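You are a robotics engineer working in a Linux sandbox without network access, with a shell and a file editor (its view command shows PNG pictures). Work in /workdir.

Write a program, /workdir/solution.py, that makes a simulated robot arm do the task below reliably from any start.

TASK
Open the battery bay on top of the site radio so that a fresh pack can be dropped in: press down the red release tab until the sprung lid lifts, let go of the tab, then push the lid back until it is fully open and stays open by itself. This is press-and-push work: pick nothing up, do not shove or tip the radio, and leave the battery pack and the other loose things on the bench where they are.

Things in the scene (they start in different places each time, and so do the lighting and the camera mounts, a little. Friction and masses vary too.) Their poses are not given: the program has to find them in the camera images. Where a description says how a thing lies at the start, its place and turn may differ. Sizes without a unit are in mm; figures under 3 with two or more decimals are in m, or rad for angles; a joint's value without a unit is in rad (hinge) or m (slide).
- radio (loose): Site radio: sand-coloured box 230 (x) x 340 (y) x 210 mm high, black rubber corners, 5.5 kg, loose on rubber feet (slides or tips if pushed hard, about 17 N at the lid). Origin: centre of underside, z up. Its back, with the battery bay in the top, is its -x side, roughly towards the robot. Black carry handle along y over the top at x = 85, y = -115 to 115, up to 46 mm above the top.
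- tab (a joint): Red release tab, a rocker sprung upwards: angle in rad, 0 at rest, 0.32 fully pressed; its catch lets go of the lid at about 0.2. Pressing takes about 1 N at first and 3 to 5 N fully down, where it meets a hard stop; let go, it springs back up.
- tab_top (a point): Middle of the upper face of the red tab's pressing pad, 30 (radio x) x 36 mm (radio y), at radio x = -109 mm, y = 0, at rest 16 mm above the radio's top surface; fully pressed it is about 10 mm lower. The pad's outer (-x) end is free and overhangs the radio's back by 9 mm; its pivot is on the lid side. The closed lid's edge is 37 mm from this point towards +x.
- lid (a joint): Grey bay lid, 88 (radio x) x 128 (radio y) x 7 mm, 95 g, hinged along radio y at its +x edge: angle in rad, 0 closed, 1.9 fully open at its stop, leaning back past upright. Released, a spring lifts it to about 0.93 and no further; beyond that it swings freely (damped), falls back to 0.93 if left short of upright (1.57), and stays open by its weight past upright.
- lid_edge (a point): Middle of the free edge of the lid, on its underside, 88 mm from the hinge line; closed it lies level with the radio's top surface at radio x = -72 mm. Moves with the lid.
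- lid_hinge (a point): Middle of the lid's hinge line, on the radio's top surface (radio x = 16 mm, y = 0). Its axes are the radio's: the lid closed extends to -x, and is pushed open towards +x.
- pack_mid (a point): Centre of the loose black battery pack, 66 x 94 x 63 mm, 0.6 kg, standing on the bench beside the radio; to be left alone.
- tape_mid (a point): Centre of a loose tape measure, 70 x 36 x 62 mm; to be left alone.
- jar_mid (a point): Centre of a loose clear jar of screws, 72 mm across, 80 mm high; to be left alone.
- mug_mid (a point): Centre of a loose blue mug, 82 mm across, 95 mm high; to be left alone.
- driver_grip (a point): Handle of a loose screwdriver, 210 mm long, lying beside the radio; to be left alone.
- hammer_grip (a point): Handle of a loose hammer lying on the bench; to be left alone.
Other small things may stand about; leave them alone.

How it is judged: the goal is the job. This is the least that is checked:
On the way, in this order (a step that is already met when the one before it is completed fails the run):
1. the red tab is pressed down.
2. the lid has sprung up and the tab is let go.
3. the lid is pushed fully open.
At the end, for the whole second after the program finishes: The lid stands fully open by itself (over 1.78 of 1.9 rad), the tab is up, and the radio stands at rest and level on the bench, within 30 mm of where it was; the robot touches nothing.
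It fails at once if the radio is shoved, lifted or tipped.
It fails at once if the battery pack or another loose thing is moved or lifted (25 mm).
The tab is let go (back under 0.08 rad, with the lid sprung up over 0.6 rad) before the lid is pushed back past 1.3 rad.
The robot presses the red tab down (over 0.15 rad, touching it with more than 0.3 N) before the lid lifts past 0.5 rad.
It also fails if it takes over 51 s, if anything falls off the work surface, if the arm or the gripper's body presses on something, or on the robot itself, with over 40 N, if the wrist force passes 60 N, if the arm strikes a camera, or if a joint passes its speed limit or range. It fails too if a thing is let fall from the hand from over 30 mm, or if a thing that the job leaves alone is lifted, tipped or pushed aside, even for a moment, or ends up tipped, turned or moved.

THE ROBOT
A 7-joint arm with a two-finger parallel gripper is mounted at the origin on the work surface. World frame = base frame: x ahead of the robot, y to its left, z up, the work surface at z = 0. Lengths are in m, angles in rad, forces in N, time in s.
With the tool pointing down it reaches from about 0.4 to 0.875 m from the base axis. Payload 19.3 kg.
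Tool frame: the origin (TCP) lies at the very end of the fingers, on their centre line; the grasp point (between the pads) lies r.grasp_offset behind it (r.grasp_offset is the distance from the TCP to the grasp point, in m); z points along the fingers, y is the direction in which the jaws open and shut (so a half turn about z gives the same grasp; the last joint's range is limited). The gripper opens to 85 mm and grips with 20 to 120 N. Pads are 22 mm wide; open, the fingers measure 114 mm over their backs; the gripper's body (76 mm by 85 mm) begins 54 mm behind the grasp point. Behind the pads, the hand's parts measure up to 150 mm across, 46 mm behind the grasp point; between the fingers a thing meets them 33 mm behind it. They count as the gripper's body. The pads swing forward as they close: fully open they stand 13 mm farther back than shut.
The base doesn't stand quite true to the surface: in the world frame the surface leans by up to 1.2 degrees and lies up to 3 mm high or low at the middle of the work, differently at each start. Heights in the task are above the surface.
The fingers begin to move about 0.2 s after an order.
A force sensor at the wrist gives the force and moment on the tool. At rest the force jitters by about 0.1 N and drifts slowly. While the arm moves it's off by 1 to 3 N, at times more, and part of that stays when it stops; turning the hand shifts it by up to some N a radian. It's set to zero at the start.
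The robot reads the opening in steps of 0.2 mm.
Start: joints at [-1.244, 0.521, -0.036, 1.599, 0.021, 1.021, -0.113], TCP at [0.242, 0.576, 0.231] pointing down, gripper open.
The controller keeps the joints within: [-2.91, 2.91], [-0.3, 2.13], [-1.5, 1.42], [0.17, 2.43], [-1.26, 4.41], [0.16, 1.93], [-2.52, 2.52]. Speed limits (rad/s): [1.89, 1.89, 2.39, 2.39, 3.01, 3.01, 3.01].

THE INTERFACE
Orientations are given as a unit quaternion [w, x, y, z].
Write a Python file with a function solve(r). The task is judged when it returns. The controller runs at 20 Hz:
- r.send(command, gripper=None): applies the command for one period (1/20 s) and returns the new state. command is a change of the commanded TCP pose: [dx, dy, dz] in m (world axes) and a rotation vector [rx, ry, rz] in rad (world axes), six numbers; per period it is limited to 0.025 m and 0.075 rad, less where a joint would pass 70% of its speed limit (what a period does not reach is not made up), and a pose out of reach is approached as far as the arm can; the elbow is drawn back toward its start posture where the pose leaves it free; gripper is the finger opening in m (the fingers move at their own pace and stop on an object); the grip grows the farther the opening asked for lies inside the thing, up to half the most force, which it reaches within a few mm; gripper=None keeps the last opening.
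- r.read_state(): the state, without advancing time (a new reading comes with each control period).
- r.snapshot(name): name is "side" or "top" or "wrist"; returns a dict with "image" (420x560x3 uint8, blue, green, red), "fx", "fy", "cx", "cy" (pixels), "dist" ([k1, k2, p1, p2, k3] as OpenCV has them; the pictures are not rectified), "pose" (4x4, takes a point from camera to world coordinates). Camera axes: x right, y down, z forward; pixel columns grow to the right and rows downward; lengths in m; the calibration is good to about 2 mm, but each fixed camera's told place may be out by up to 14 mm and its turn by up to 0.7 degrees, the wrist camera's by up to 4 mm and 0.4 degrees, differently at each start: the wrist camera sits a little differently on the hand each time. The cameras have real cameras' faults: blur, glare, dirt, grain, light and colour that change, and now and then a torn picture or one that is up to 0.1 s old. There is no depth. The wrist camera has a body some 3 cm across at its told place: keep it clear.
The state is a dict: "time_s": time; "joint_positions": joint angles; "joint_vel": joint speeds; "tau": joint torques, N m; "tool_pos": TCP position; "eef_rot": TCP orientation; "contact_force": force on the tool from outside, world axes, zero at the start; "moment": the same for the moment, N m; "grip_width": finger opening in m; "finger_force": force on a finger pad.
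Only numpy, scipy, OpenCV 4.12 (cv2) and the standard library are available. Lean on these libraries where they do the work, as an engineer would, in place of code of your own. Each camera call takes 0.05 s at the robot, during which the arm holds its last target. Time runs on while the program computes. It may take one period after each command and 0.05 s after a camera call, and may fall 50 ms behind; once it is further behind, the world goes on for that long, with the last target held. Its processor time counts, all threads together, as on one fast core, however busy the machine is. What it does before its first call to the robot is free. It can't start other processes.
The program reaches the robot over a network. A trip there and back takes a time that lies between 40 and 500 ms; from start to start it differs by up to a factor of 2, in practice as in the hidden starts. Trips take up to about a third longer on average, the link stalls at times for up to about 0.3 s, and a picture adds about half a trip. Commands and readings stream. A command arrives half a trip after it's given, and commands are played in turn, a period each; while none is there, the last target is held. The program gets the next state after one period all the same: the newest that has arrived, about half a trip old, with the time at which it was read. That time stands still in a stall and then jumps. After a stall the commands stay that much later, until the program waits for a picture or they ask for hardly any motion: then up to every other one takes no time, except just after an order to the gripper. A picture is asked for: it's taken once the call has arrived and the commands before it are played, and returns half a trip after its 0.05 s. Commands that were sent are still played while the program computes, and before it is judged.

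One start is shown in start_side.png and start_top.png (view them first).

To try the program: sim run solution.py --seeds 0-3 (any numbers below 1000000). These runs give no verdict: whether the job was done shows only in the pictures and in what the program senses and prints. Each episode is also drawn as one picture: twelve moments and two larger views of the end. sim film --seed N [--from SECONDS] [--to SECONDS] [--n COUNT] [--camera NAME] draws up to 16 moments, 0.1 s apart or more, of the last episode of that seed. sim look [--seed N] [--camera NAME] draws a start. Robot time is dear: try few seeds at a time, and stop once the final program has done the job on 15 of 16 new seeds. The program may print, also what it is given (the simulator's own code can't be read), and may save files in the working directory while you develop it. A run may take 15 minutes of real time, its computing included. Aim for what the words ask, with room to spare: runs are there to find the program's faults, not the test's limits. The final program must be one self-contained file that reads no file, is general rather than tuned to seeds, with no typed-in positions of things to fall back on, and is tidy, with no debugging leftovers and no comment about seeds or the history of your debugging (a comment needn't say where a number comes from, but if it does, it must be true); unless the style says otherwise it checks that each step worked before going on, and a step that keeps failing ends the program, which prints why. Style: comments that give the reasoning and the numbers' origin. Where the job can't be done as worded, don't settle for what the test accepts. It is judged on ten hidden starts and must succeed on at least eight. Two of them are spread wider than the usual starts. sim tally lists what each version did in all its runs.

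View /workdir/start_side.png

View /workdir/start_top.png

```bash
cd /workdir; ls -la; sim --help; nproc; python3 -V
```

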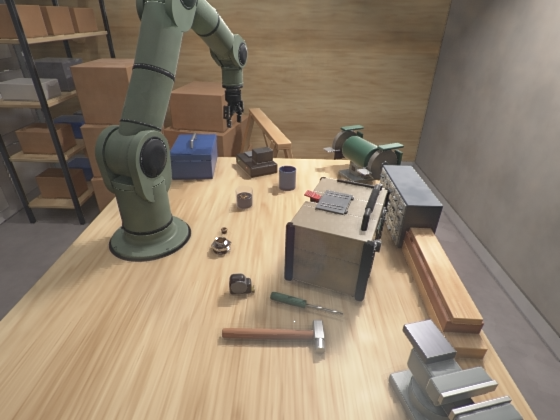

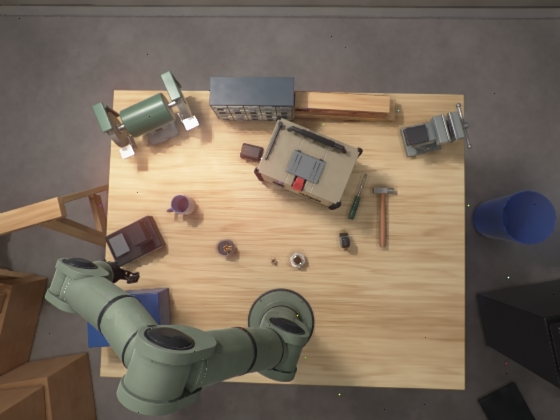

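```text
total 508
drwxr-xr-x  3 agent agent   4096 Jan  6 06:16 .
drwxr-xr-x 23 root  root    4096 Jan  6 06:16 ..
drwxr-xr-x  2 agent agent   4096 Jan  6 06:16 pics
-rw-r--r--  1 agent agent 273150 Jan  1  1970 start_side.png
-rw-r--r--  1 agent agent 231214 Jan  1  1970 start_top.png
usage: sim [-h] {run,look,film,tally} ...

positional arguments:
  {run,look,film,tally}

options:
  -h, --help            show this help message and exit
4
Python 3.13.15
```

```bash
cd /workdir; sim run --help; sim look --help; sim film --help; sim tally; ls pics; for s in 1 2 3; do sim look --seed $s; done
```

```text
usage: sim run [-h] [--seeds SEEDS] [--film] program

positional arguments:
  program

options:
  -h, --help     show this help message and exit
  --seeds SEEDS
  --film
usage: sim look [-h] [--seed SEED] [--camera CAMERA]

options:
  -h, --help       show this help message and exit
  --seed SEED
  --camera CAMERA
usage: sim film [-h] [--seed SEED] [--from START] [--to STOP] [--n N]
                [--camera CAMERA]

options:
  -h, --help       show this help message and exit
  --seed SEED
  --from START
  --to STOP
  --n N
  --camera CAMERA
no runs yet
picture: /workdir/pics/look_1.png
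picture: /workdir/pics/look_2.png
picture: /workdir/pics/look_3.png
```

View /workdir/pics/look_1.png

View /workdir/pics/look_2.png

View /workdir/pics/look_3.png

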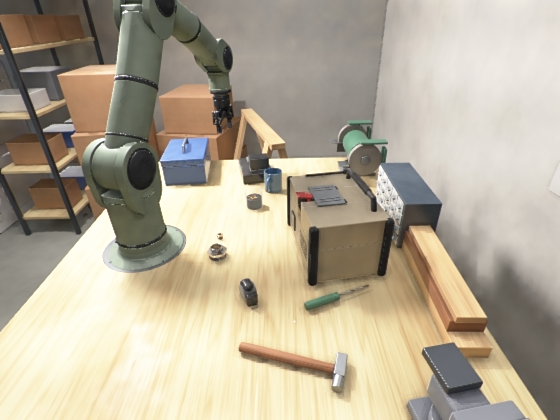

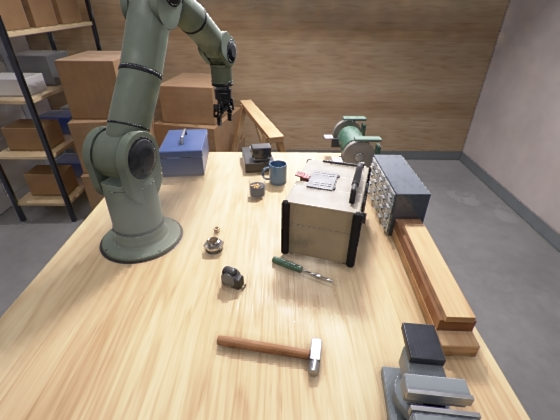

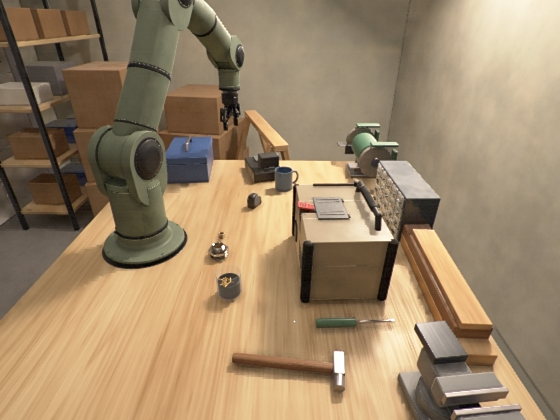

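```bash
cd /workdir; mkdir -p d; cat > probe.py <<'E'
import numpy as np, cv2, pickle, time
def solve(r):
    np.set_printoptions(precision=4,suppress=True)
    s=r.read_state(); print(s, r.grasp_offset)
    out={}
    for n in ['top','side','wrist']:
        p=r.snapshot(n); out[n]=p
        print(n,{k:v for k,v in p.items() if k!='image'}, r.read_state()['time_s'])
    out['s']=s
    pickle.dump(out,open('d/p0.pkl','wb'))
    cv2.imwrite('d/w0.png',out['wrist']['image'])
E
sim run probe.py --seeds 0; ls d pics
```

```text
seed 0: ran (1.97 s)
  peaks (forces smoothed over 0.04 s; joint_speed as a share of its limit): {'wrist_N': 0.04, 'joint_speed': 0.0}
  printed:
    {'time_s': 0.0, 'joint_positions': array([-1.2442,  0.522 , -0.0363,  1.6   ,  0.0212,  1.0211, -0.1128]), 'joint_vel': array([-0.0032, -0.0012, -0.0025,  0.0001,  0.0016,  0.0045,  0.0006]), 'tau': array([  0.4954, -93.405 ,   2.2168, -36.6993,   0.0356,   0.0672,
             0.0054]), 'tool_pos': array([0.2414, 0.5761, 0.2307]), 'eef_rot': array([-0.0001,  0.1971,  0.9804, -0.0006]), 'contact_force': array([0., 0., 0.]), 'moment': array([-0.0014, -0.0009, -0.0021]), 'finger_force': 0.0, 'grip_width': 0.085491} 0.0187
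    top {'fx': 341.29375, 'fy': 340.95250000000004, 'cx': 281.18875, 'cy': 210.34875, 'dist': array([-0.0533,  0.0613,  0.0001,  0.0002, -0.0203]), 'pose': array([[-0.013 , -0.9982,  0.0577,  0.4189],
           [-0.9999,  0.0136,  0.0093, -0.0381],
           [-0.0101, -0.0576, -0.9983,  1.498 ],
           [ 0.    ,  0.    ,  0.    ,  1.    ]])} 0.1667
    side {'fx': 342.83375, 'fy': 342.37875, 'cx': 279.4825, 'cy': 208.345, 'dist': array([-0.0513,  0.063 , -0.0003,  0.0013, -0.0217]), 'pose': array([[ 0.9999,  0.0081, -0.0098,  0.5038],
           [ 0.0125, -0.4843,  0.8748, -1.0205],
           [ 0.0023, -0.8749, -0.4844,  0.702 ],
           [ 0.    ,  0.    ,  0.    ,  1.    ]])} 0.3917
    wrist {'fx': 341.91499999999996, 'fy': 341.46000000000004, 'cx': 277.7675, 'cy': 210.31375, 'dist': array([-0.0522,  0.0589,  0.0002,  0.0008, -0.0194]), 'pose': array([[ 0.3864,  0.8739,  0.295 ,  0.171 ],
           [ 0.9223, -0.3661, -0.1235,  0.6192],
           [ 0.0001,  0.3198, -0.9475,  0.3734],
           [ 0.    ,  0.    ,  0.    ,  1.    ]])} 0.625
1 run
d:
p0.pkl
w0.png

pics:
look_1.png
look_2.png
look_3.png
```

View /workdir/d/w0.png

```bash
cd /workdir; cat > t.py <<'E'
import pickle,numpy as np,cv2
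from scipy.spatial.transform import Rotation as R
np.set_printoptions(precision=4,suppress=True)
o=pickle.load(open('d/p0.pkl','rb'));s=o['s']
q=s['eef_rot'];T=np.eye(4);T[:3,:3]=R.from_quat([*q[1:],q[0]]).as_matrix();T[:3,3]=s['tool_pos']
print(T);print(np.linalg.inv(T)@o['wrist']['pose'])
cv2.imwrite('d/z.png',cv2.resize(o['top']['image'][100:230,230:390],None,fx=6,fy=6,interpolation=cv2.INTER_CUBIC))
E
python3 t.py
```

View /workdir/d/z.png

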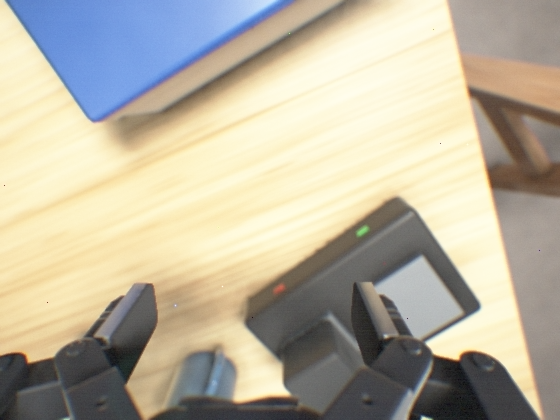

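```text
[[-0.9223  0.3865 -0.0004  0.2414]
 [ 0.3865  0.9223 -0.0011  0.5761]
 [-0.0001 -0.0011 -1.      0.2307]
 [ 0.      0.      0.      1.    ]]
[[ 0.0001 -0.9475 -0.3198  0.0816]
 [ 1.     -0.0003  0.0012  0.0123]
 [-0.0013 -0.3198  0.9475 -0.1427]
 [ 0.      0.      0.      1.    ]]
```

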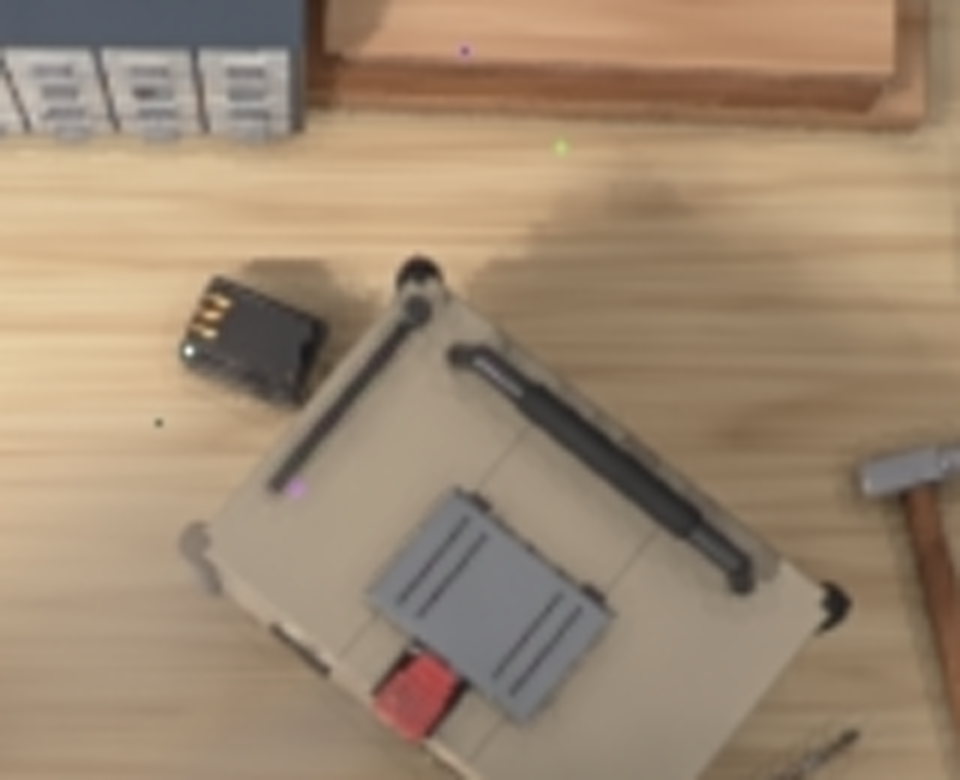

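```bash
cd /workdir; cat > probe.py <<'E'
import numpy as np, cv2, pickle, time, os
from scipy.spatial.transform import Rotation as R
def rot(s): q=s['eef_rot']; return R.from_quat([*q[1:],q[0]])
def down(yaw): return R.from_euler('z',yaw)*R.from_euler('y',np.pi)
def solve(r):
    np.set_printoptions(precision=4,suppress=True,linewidth=200)
    s=r.read_state(); log=[]; out={}
    for n in ['top','side']: out[n]=r.snapshot(n)
    p=out['top']; lab=cv2.cvtColor(p['image'],cv2.COLOR_BGR2LAB).astype(float)
    a=cv2.GaussianBlur(lab[...,1]-0.5*lab[...,2],(0,0),2); m=np.zeros_like(a); m[130:240,210:370]=1
    v,u=np.unravel_index(np.argmax(a*m),a.shape)
    d=p['pose'][:3,:3]@[(u-p['cx'])/p['fx'],(v-p['cy'])/p['fy'],1]; o=p['pose'][:3,3]
    tab=o+d*(0.226-o[2])/d[2]; print(tab)
    st={'p':s['tool_pos'].copy(),'R':rot(s)}
    def go(p,Rr,v=0.3,g=None):
        d=p-st['p']; w=(Rr*st['R'].inv()).as_rotvec()
        n=int(max(np.linalg.norm(d)/v,np.linalg.norm(w)/0.8,0.3)*20*1.57)
        f=(1-np.cos(np.linspace(0,np.pi,n+1)))/2
        for k in np.diff(f): log.append(r.send(np.r_[d*k,w*k],g))
        st['p']=p;st['R']=Rr
        for k in range(12): log.append(r.send(np.zeros(6)))
        s=log[-1]; print(s['time_s'],s['tool_pos']-p,(rot(s)*Rr.inv()).as_rotvec(),s['contact_force'],s['joint_positions'])
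    go(st['p']+[0.05,-0.05,0.17],st['R'],g=0.0)
    for i,off in enumerate([(-0.03,0,0.19),(-0.03,0.08,0.10),(-0.03,-0.08,0.10),(-0.04,0,0.07)]):
        go(tab+off,down(0)); out['w%d'%i]=r.snapshot('wrist'); out['s%d'%i]=r.read_state()
    out['log']=log
    k=len([f for f in os.listdir('d') if f.startswith('q')])
    pickle.dump(out,open('d/q%d.pkl'%k,'wb'))
    cv2.imwrite('d/v%d.png'%k,np.vstack([np.hstack([out[a]['image'] for a in b]) for b in [('top','w0','w1'),('side','w2','w3')]]))
E
sim run probe.py --seeds 0; sim run probe.py --seeds 2; ls d pics
```

```text
seed 0: ran (12.02 s, 0.12 s of it while the program computed)
  peaks (forces smoothed over 0.04 s; joint_speed as a share of its limit): {'wrist_N': 16.22, 'joint_speed': 0.29}
  printed:
    [ 0.4815 -0.1     0.226 ]
    1.9833 [-0.0001  0.0003  0.    ] [0.0003 0.     0.0003] [ 0.1642  0.1534 -0.268 ] [-1.1543  0.3618 -0.0137  1.4171  0.0049  1.3636  0.0062]
    5.9333 [0.0001 0.0005 0.0006] [0.0011 0.0001 0.0002] [-0.6135  0.201  -0.0624] [-0.1272  0.0921  0.2389  1.7316 -0.0236  1.3208  1.6876]
    7.3917 [ 0.0003 -0.0001  0.001 ] [ 0.0011 -0.0006 -0.0007] [-0.8202  0.1955  0.2526] [-0.1532  0.1367  0.0757  1.9048 -0.0128  1.0998  1.4976]
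    9.0417 [0.0002 0.0008 0.0006] [ 0.0012 -0.0001  0.0008] [-0.8996 -0.0737  0.1293] [ 0.1553  0.1982  0.1199  1.8321 -0.0275  1.113   1.8567]
    10.325 [ 0.0002 -0.0003  0.0007] [ 0.001  -0.0002 -0.001 ] [-0.6043  0.175   0.0683] [ 0.078   0.169   0.0173  1.9466 -0.0046  1.026   1.6671]
seed 0 drawn, picture: /workdir/pics/film_2_0.png
1 run
seed 2: ran (11.66 s, 0.12 s of it while the program computed)
  peaks (forces smoothed over 0.04 s; joint_speed as a share of its limit): {'wrist_N': 9.08, 'joint_speed': 0.27}
  printed:
    [0.5962 0.0716 0.226 ]
    2.0333 [-0.0001  0.0003  0.    ] [0.0003 0.     0.0003] [-0.0074 -0.0836 -0.1207] [-1.1543  0.3619 -0.0137  1.4171  0.0049  1.3635  0.0062]
    5.4167 [0.0001 0.0005 0.0006] [0.0012 0.0001 0.0003] [-0.1838  0.2369  0.0881] [-0.3053  0.2974  0.1025  1.4746 -0.0318  1.371   1.3701]
    6.9333 [ 0.0004 -0.0002  0.0012] [ 0.0013 -0.0009 -0.0008] [0.1988 0.0724 0.208 ] [-0.3779  0.3736  0.0226  1.5842 -0.0099  1.1827  1.2169]
    8.5917 [0.0001 0.001  0.0005] [0.0012 0.0001 0.001 ] [ 0.2365 -0.1696 -0.3932] [-0.1211  0.3397  0.0406  1.6367 -0.0161  1.1656  1.4953]
    9.9083 [ 0.0003 -0.0005  0.0008] [ 0.001  -0.0003 -0.0012] [ 0.0788 -0.1207  0.0185] [-0.2246  0.3541 -0.0102  1.6915  0.0029  1.0954  1.3341]
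seed 2 drawn, picture: /workdir/pics/film_3_2.png
1 run
d:
p0.pkl
q0.pkl
q1.pkl
v0.png
v1.png
w0.png
z.png

pics:
film_2_0.png
film_3_2.png
look_1.png
look_2.png
look_3.png
```

View /workdir/d/v0.png

View /workdir/d/v1.png

View /workdir/pics/film_2_0.png

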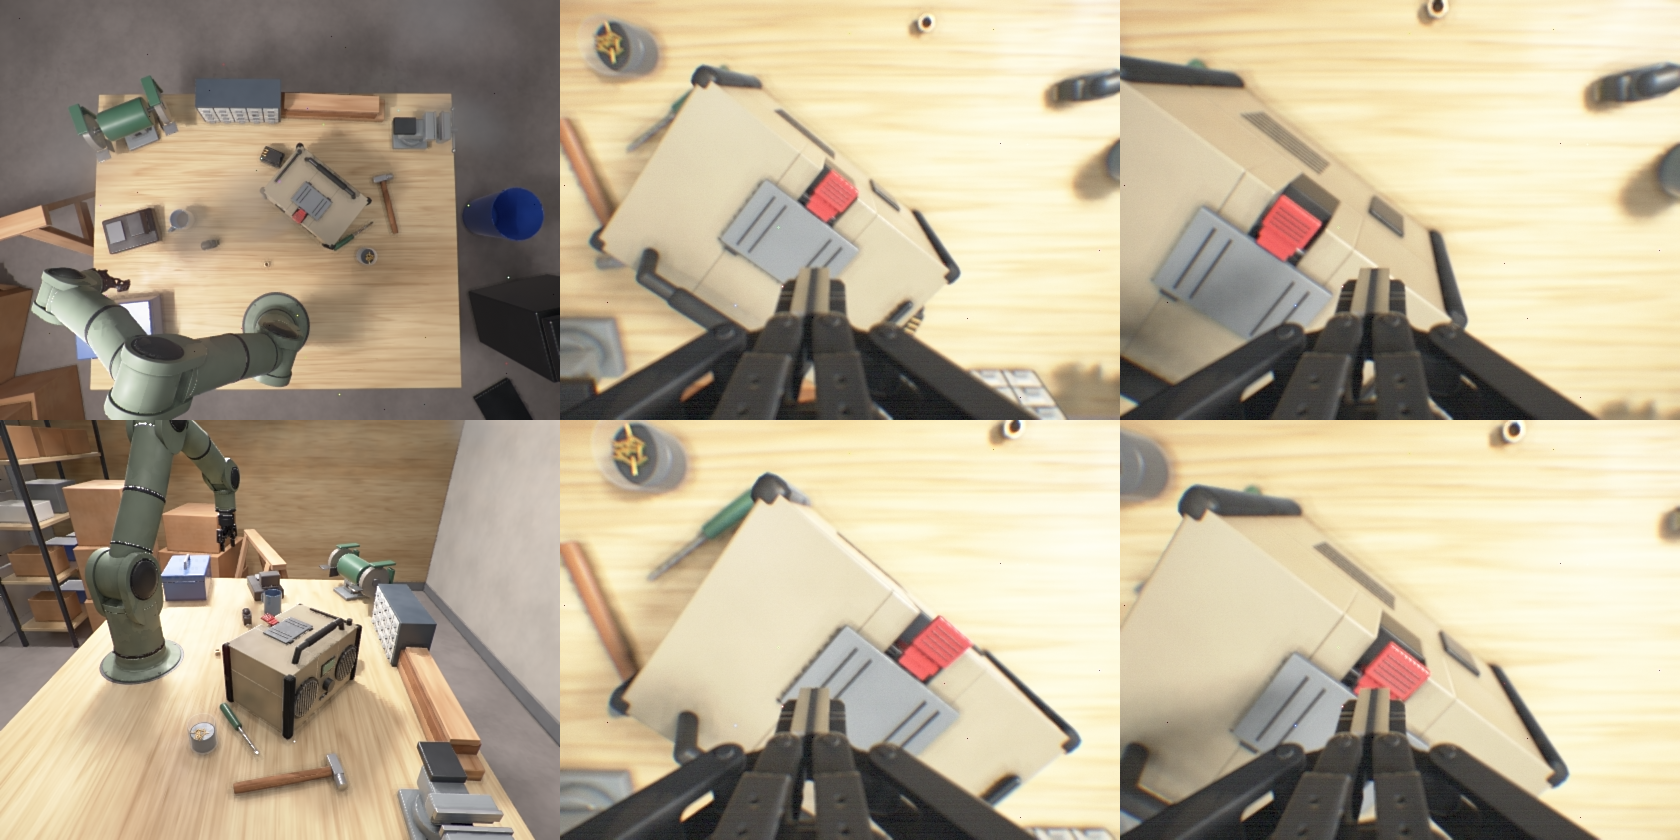

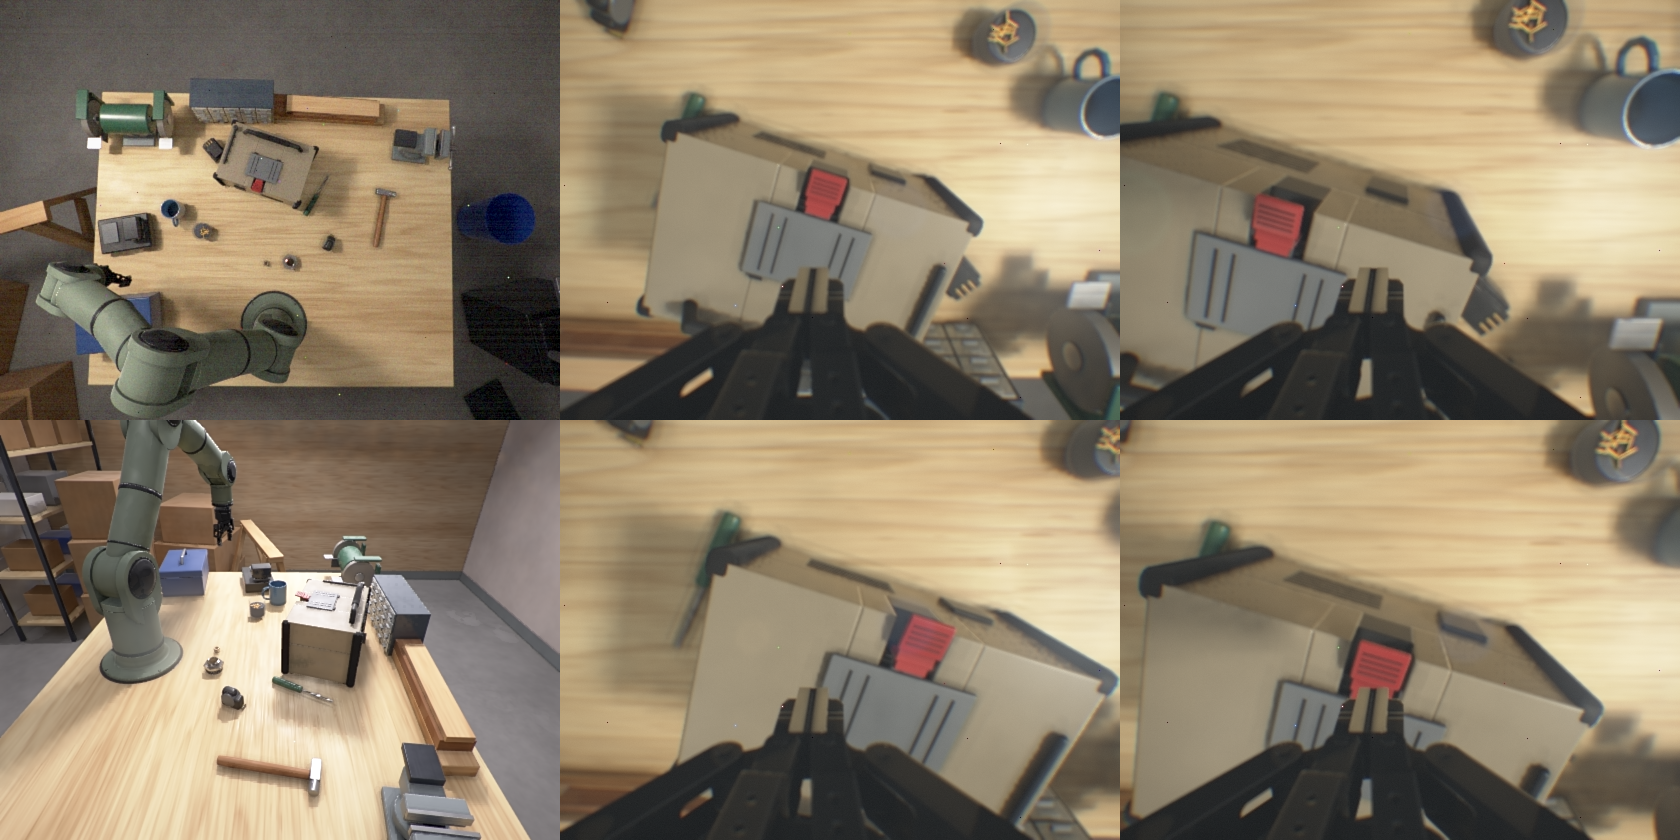

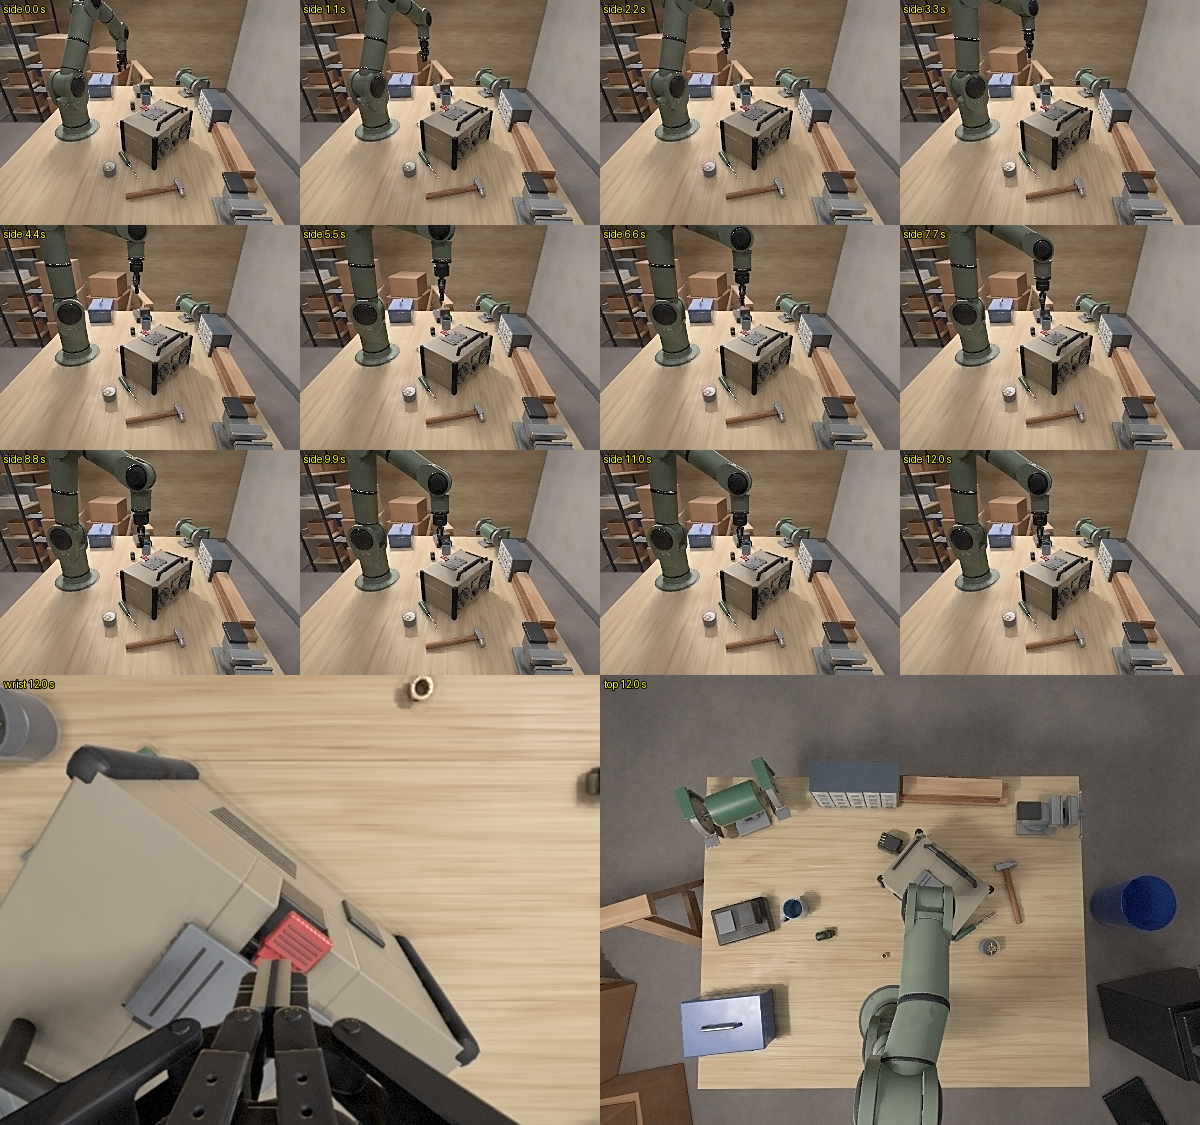

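```bash
cd /workdir; cat > t.py <<'E'
import pickle,numpy as np,cv2
from scipy.spatial.transform import Rotation as R
np.set_printoptions(precision=3,suppress=True,linewidth=200)
def proj(p,X):
    T=np.linalg.inv(p['pose']);K=np.array([[p['fx'],0,p['cx']],[0,p['fy'],p['cy']],[0,0,1]])
    return cv2.projectPoints(X.reshape(-1,3),cv2.Rodrigues(T[:3,:3])[0],T[:3,3],K,p['dist'])[0].reshape(*X.shape[:-1],2).astype('f4')
rows=[]
for k,(x,y,yaw) in enumerate([(0.4815,-0.1,-0.66),(0.5962,0.0716,-0.29)]):
    o=pickle.load(open(f'd/q{k}.pkl','rb'))
    u,v=np.meshgrid(np.arange(-90,90,.33),np.arange(-40,140,.33))
    X=np.stack([x+(v*np.cos(yaw)-u*np.sin(yaw))/1e3,y+(v*np.sin(yaw)+u*np.cos(yaw))/1e3,0*u+.217],-1)
    rows.append(np.hstack([cv2.remap(o[w]['image'],proj(o[w],X),None,cv2.INTER_CUBIC) for w in['w0','w1','w2']]))
    if k==0:
        for s in o['log'][:70]: print(round(s['time_s'],2),s['contact_force'],round(s['grip_width'],4),round(s['finger_force'],1))
cv2.imwrite('d/z.png',np.vstack(rows))
E
python3 t.py
```

View /workdir/d/z.png

```text
0.48 [-0.094 -0.276 -0.087] 0.0855 0.0
0.53 [-0.155 -0.178 -0.219] 0.0855 0.0
0.6 [-0.59  -0.015 -0.52 ] 0.0855 0.0
0.65 [-0.634  1.266 -0.763] 0.0855 0.0
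0.69 [-2.309  0.783 -3.414] 0.0855 0.0
0.72 [-1.582 -0.787 -1.119] 0.0855 0.0
0.79 [-1.781  1.002 -3.455] 0.083 0.0
0.83 [3.884 1.114 8.259] 0.0776 0.0
0.88 [-2.365 -0.063 -4.521] 0.071 0.0
0.93 [-0.996 -0.744 -3.142] 0.064 0.0
0.99 [-1.042  0.215 -1.846] 0.0553 0.0
1.05 [ -4.127   2.236 -10.308] 0.0466 0.0
1.09 [-1.838 -0.13  -2.572] 0.0402 0.0
1.14 [-0.2   -0.201  0.604] 0.0323 0.0
1.2 [1.52  0.277 1.513] 0.023 0.0
1.24 [-1.05  -0.246  1.254] 0.0161 0.0
1.3 [-0.874 -1.406  2.869] 0.0072 0.0
1.33 [-1.352  0.263 -0.168] 0.0021 0.0
1.38 [0.718 1.378 0.431] 0.0 0.0
1.44 [ 0.95  -1.627  3.071] 0.0 0.0
1.49 [ 1.157 -0.222  3.326] 0.0 0.0
1.54 [0.492 0.082 1.735] 0.0 0.0
1.57 [-0.31   0.419 -0.157] 0.0 0.0
1.63 [ 0.022  0.242 -0.012] 0.0 0.0
1.69 [-0.089  0.17  -0.648] 0.0 0.0
1.72 [ 0.041  0.606 -0.466] 0.0 0.0
1.79 [-0.073  0.335 -0.426] 0.0 0.0
1.84 [ 0.059  0.218 -0.31 ] 0.0 0.0
1.88 [ 0.057  0.212 -0.231] 0.0 0.0
1.95 [ 0.397  0.25  -0.308] 0.0 0.0
1.98 [ 0.164  0.153 -0.268] 0.0 0.0
2.04 [ 0.235  0.302 -0.36 ] 0.0 0.0
2.09 [ 0.108  0.224 -0.396] 0.0 0.0
2.14 [ 0.181  1.19  -0.086] 0.0 0.0
2.19 [0.14  1.975 0.078] 0.0 0.0
2.24 [0.231 1.769 0.369] 0.0 0.0
2.3 [-0.704  2.494  0.173] 0.0 0.0
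2.33 [-0.028  1.031  0.317] 0.0 0.0
2.4 [-0.549  1.589 -0.985] 0.0 0.0
2.44 [ 0.161  2.65  -0.453] 0.0 0.0
2.5 [-0.977  1.532 -0.806] 0.0 0.0
2.55 [-0.724  1.685 -0.214] 0.0 0.0
2.59 [-0.747  1.459  0.414] 0.0 0.0
2.65 [-0.157  1.53  -0.024] 0.0 0.0
2.68 [-0.372  0.515 -1.014] 0.0 0.0
2.75 [ 0.255  2.761 -1.579] 0.0 0.0
2.8 [ 0.37   1.556 -1.639] 0.0 0.0
2.84 [-0.338  1.121  0.339] 0.0 0.0
2.9 [-0.125  0.637  0.35 ] 0.0 0.0
2.95 [0.153 1.598 0.567] 0.0 0.0
2.98 [0.606 0.193 0.228] 0.0 0.0
3.04 [-0.609  0.96   1.393] 0.0 0.0
3.1 [0.33  2.795 0.512] 0.0 0.0
3.14 [-0.556  1.098  0.107] 0.0 0.0
3.19 [-0.845 -0.126  0.625] 0.0 0.0
3.24 [0.189 0.051 0.357] 0.0 0.0
3.27 [0.624 0.083 0.953] 0.0 0.0
3.34 [-0.418 -0.823 -0.991] 0.0 0.0
3.4 [-1.947 -0.178  0.766] 0.0 0.0
3.45 [-1.729  0.701  1.329] 0.0 0.0
3.5 [-0.079  1.271 -1.528] 0.0 0.0
3.54 [-0.094 -0.072 -2.764] 0.0 0.0
3.6 [-2.256  0.856 -1.963] 0.0 0.0
3.65 [-2.3    0.207 -1.18 ] 0.0 0.0
3.69 [-1.441 -0.919  0.153] 0.0 0.0
3.74 [-1.464 -0.639 -0.681] 0.0 0.0
3.8 [-0.461 -0.509  0.935] 0.0 0.0
3.85 [ 0.286 -0.196  0.281] 0.0 0.0
3.89 [-0.679  0.125 -1.693] 0.0 0.0
3.93 [-0.863  1.314 -1.144] 0.0 0.0
```

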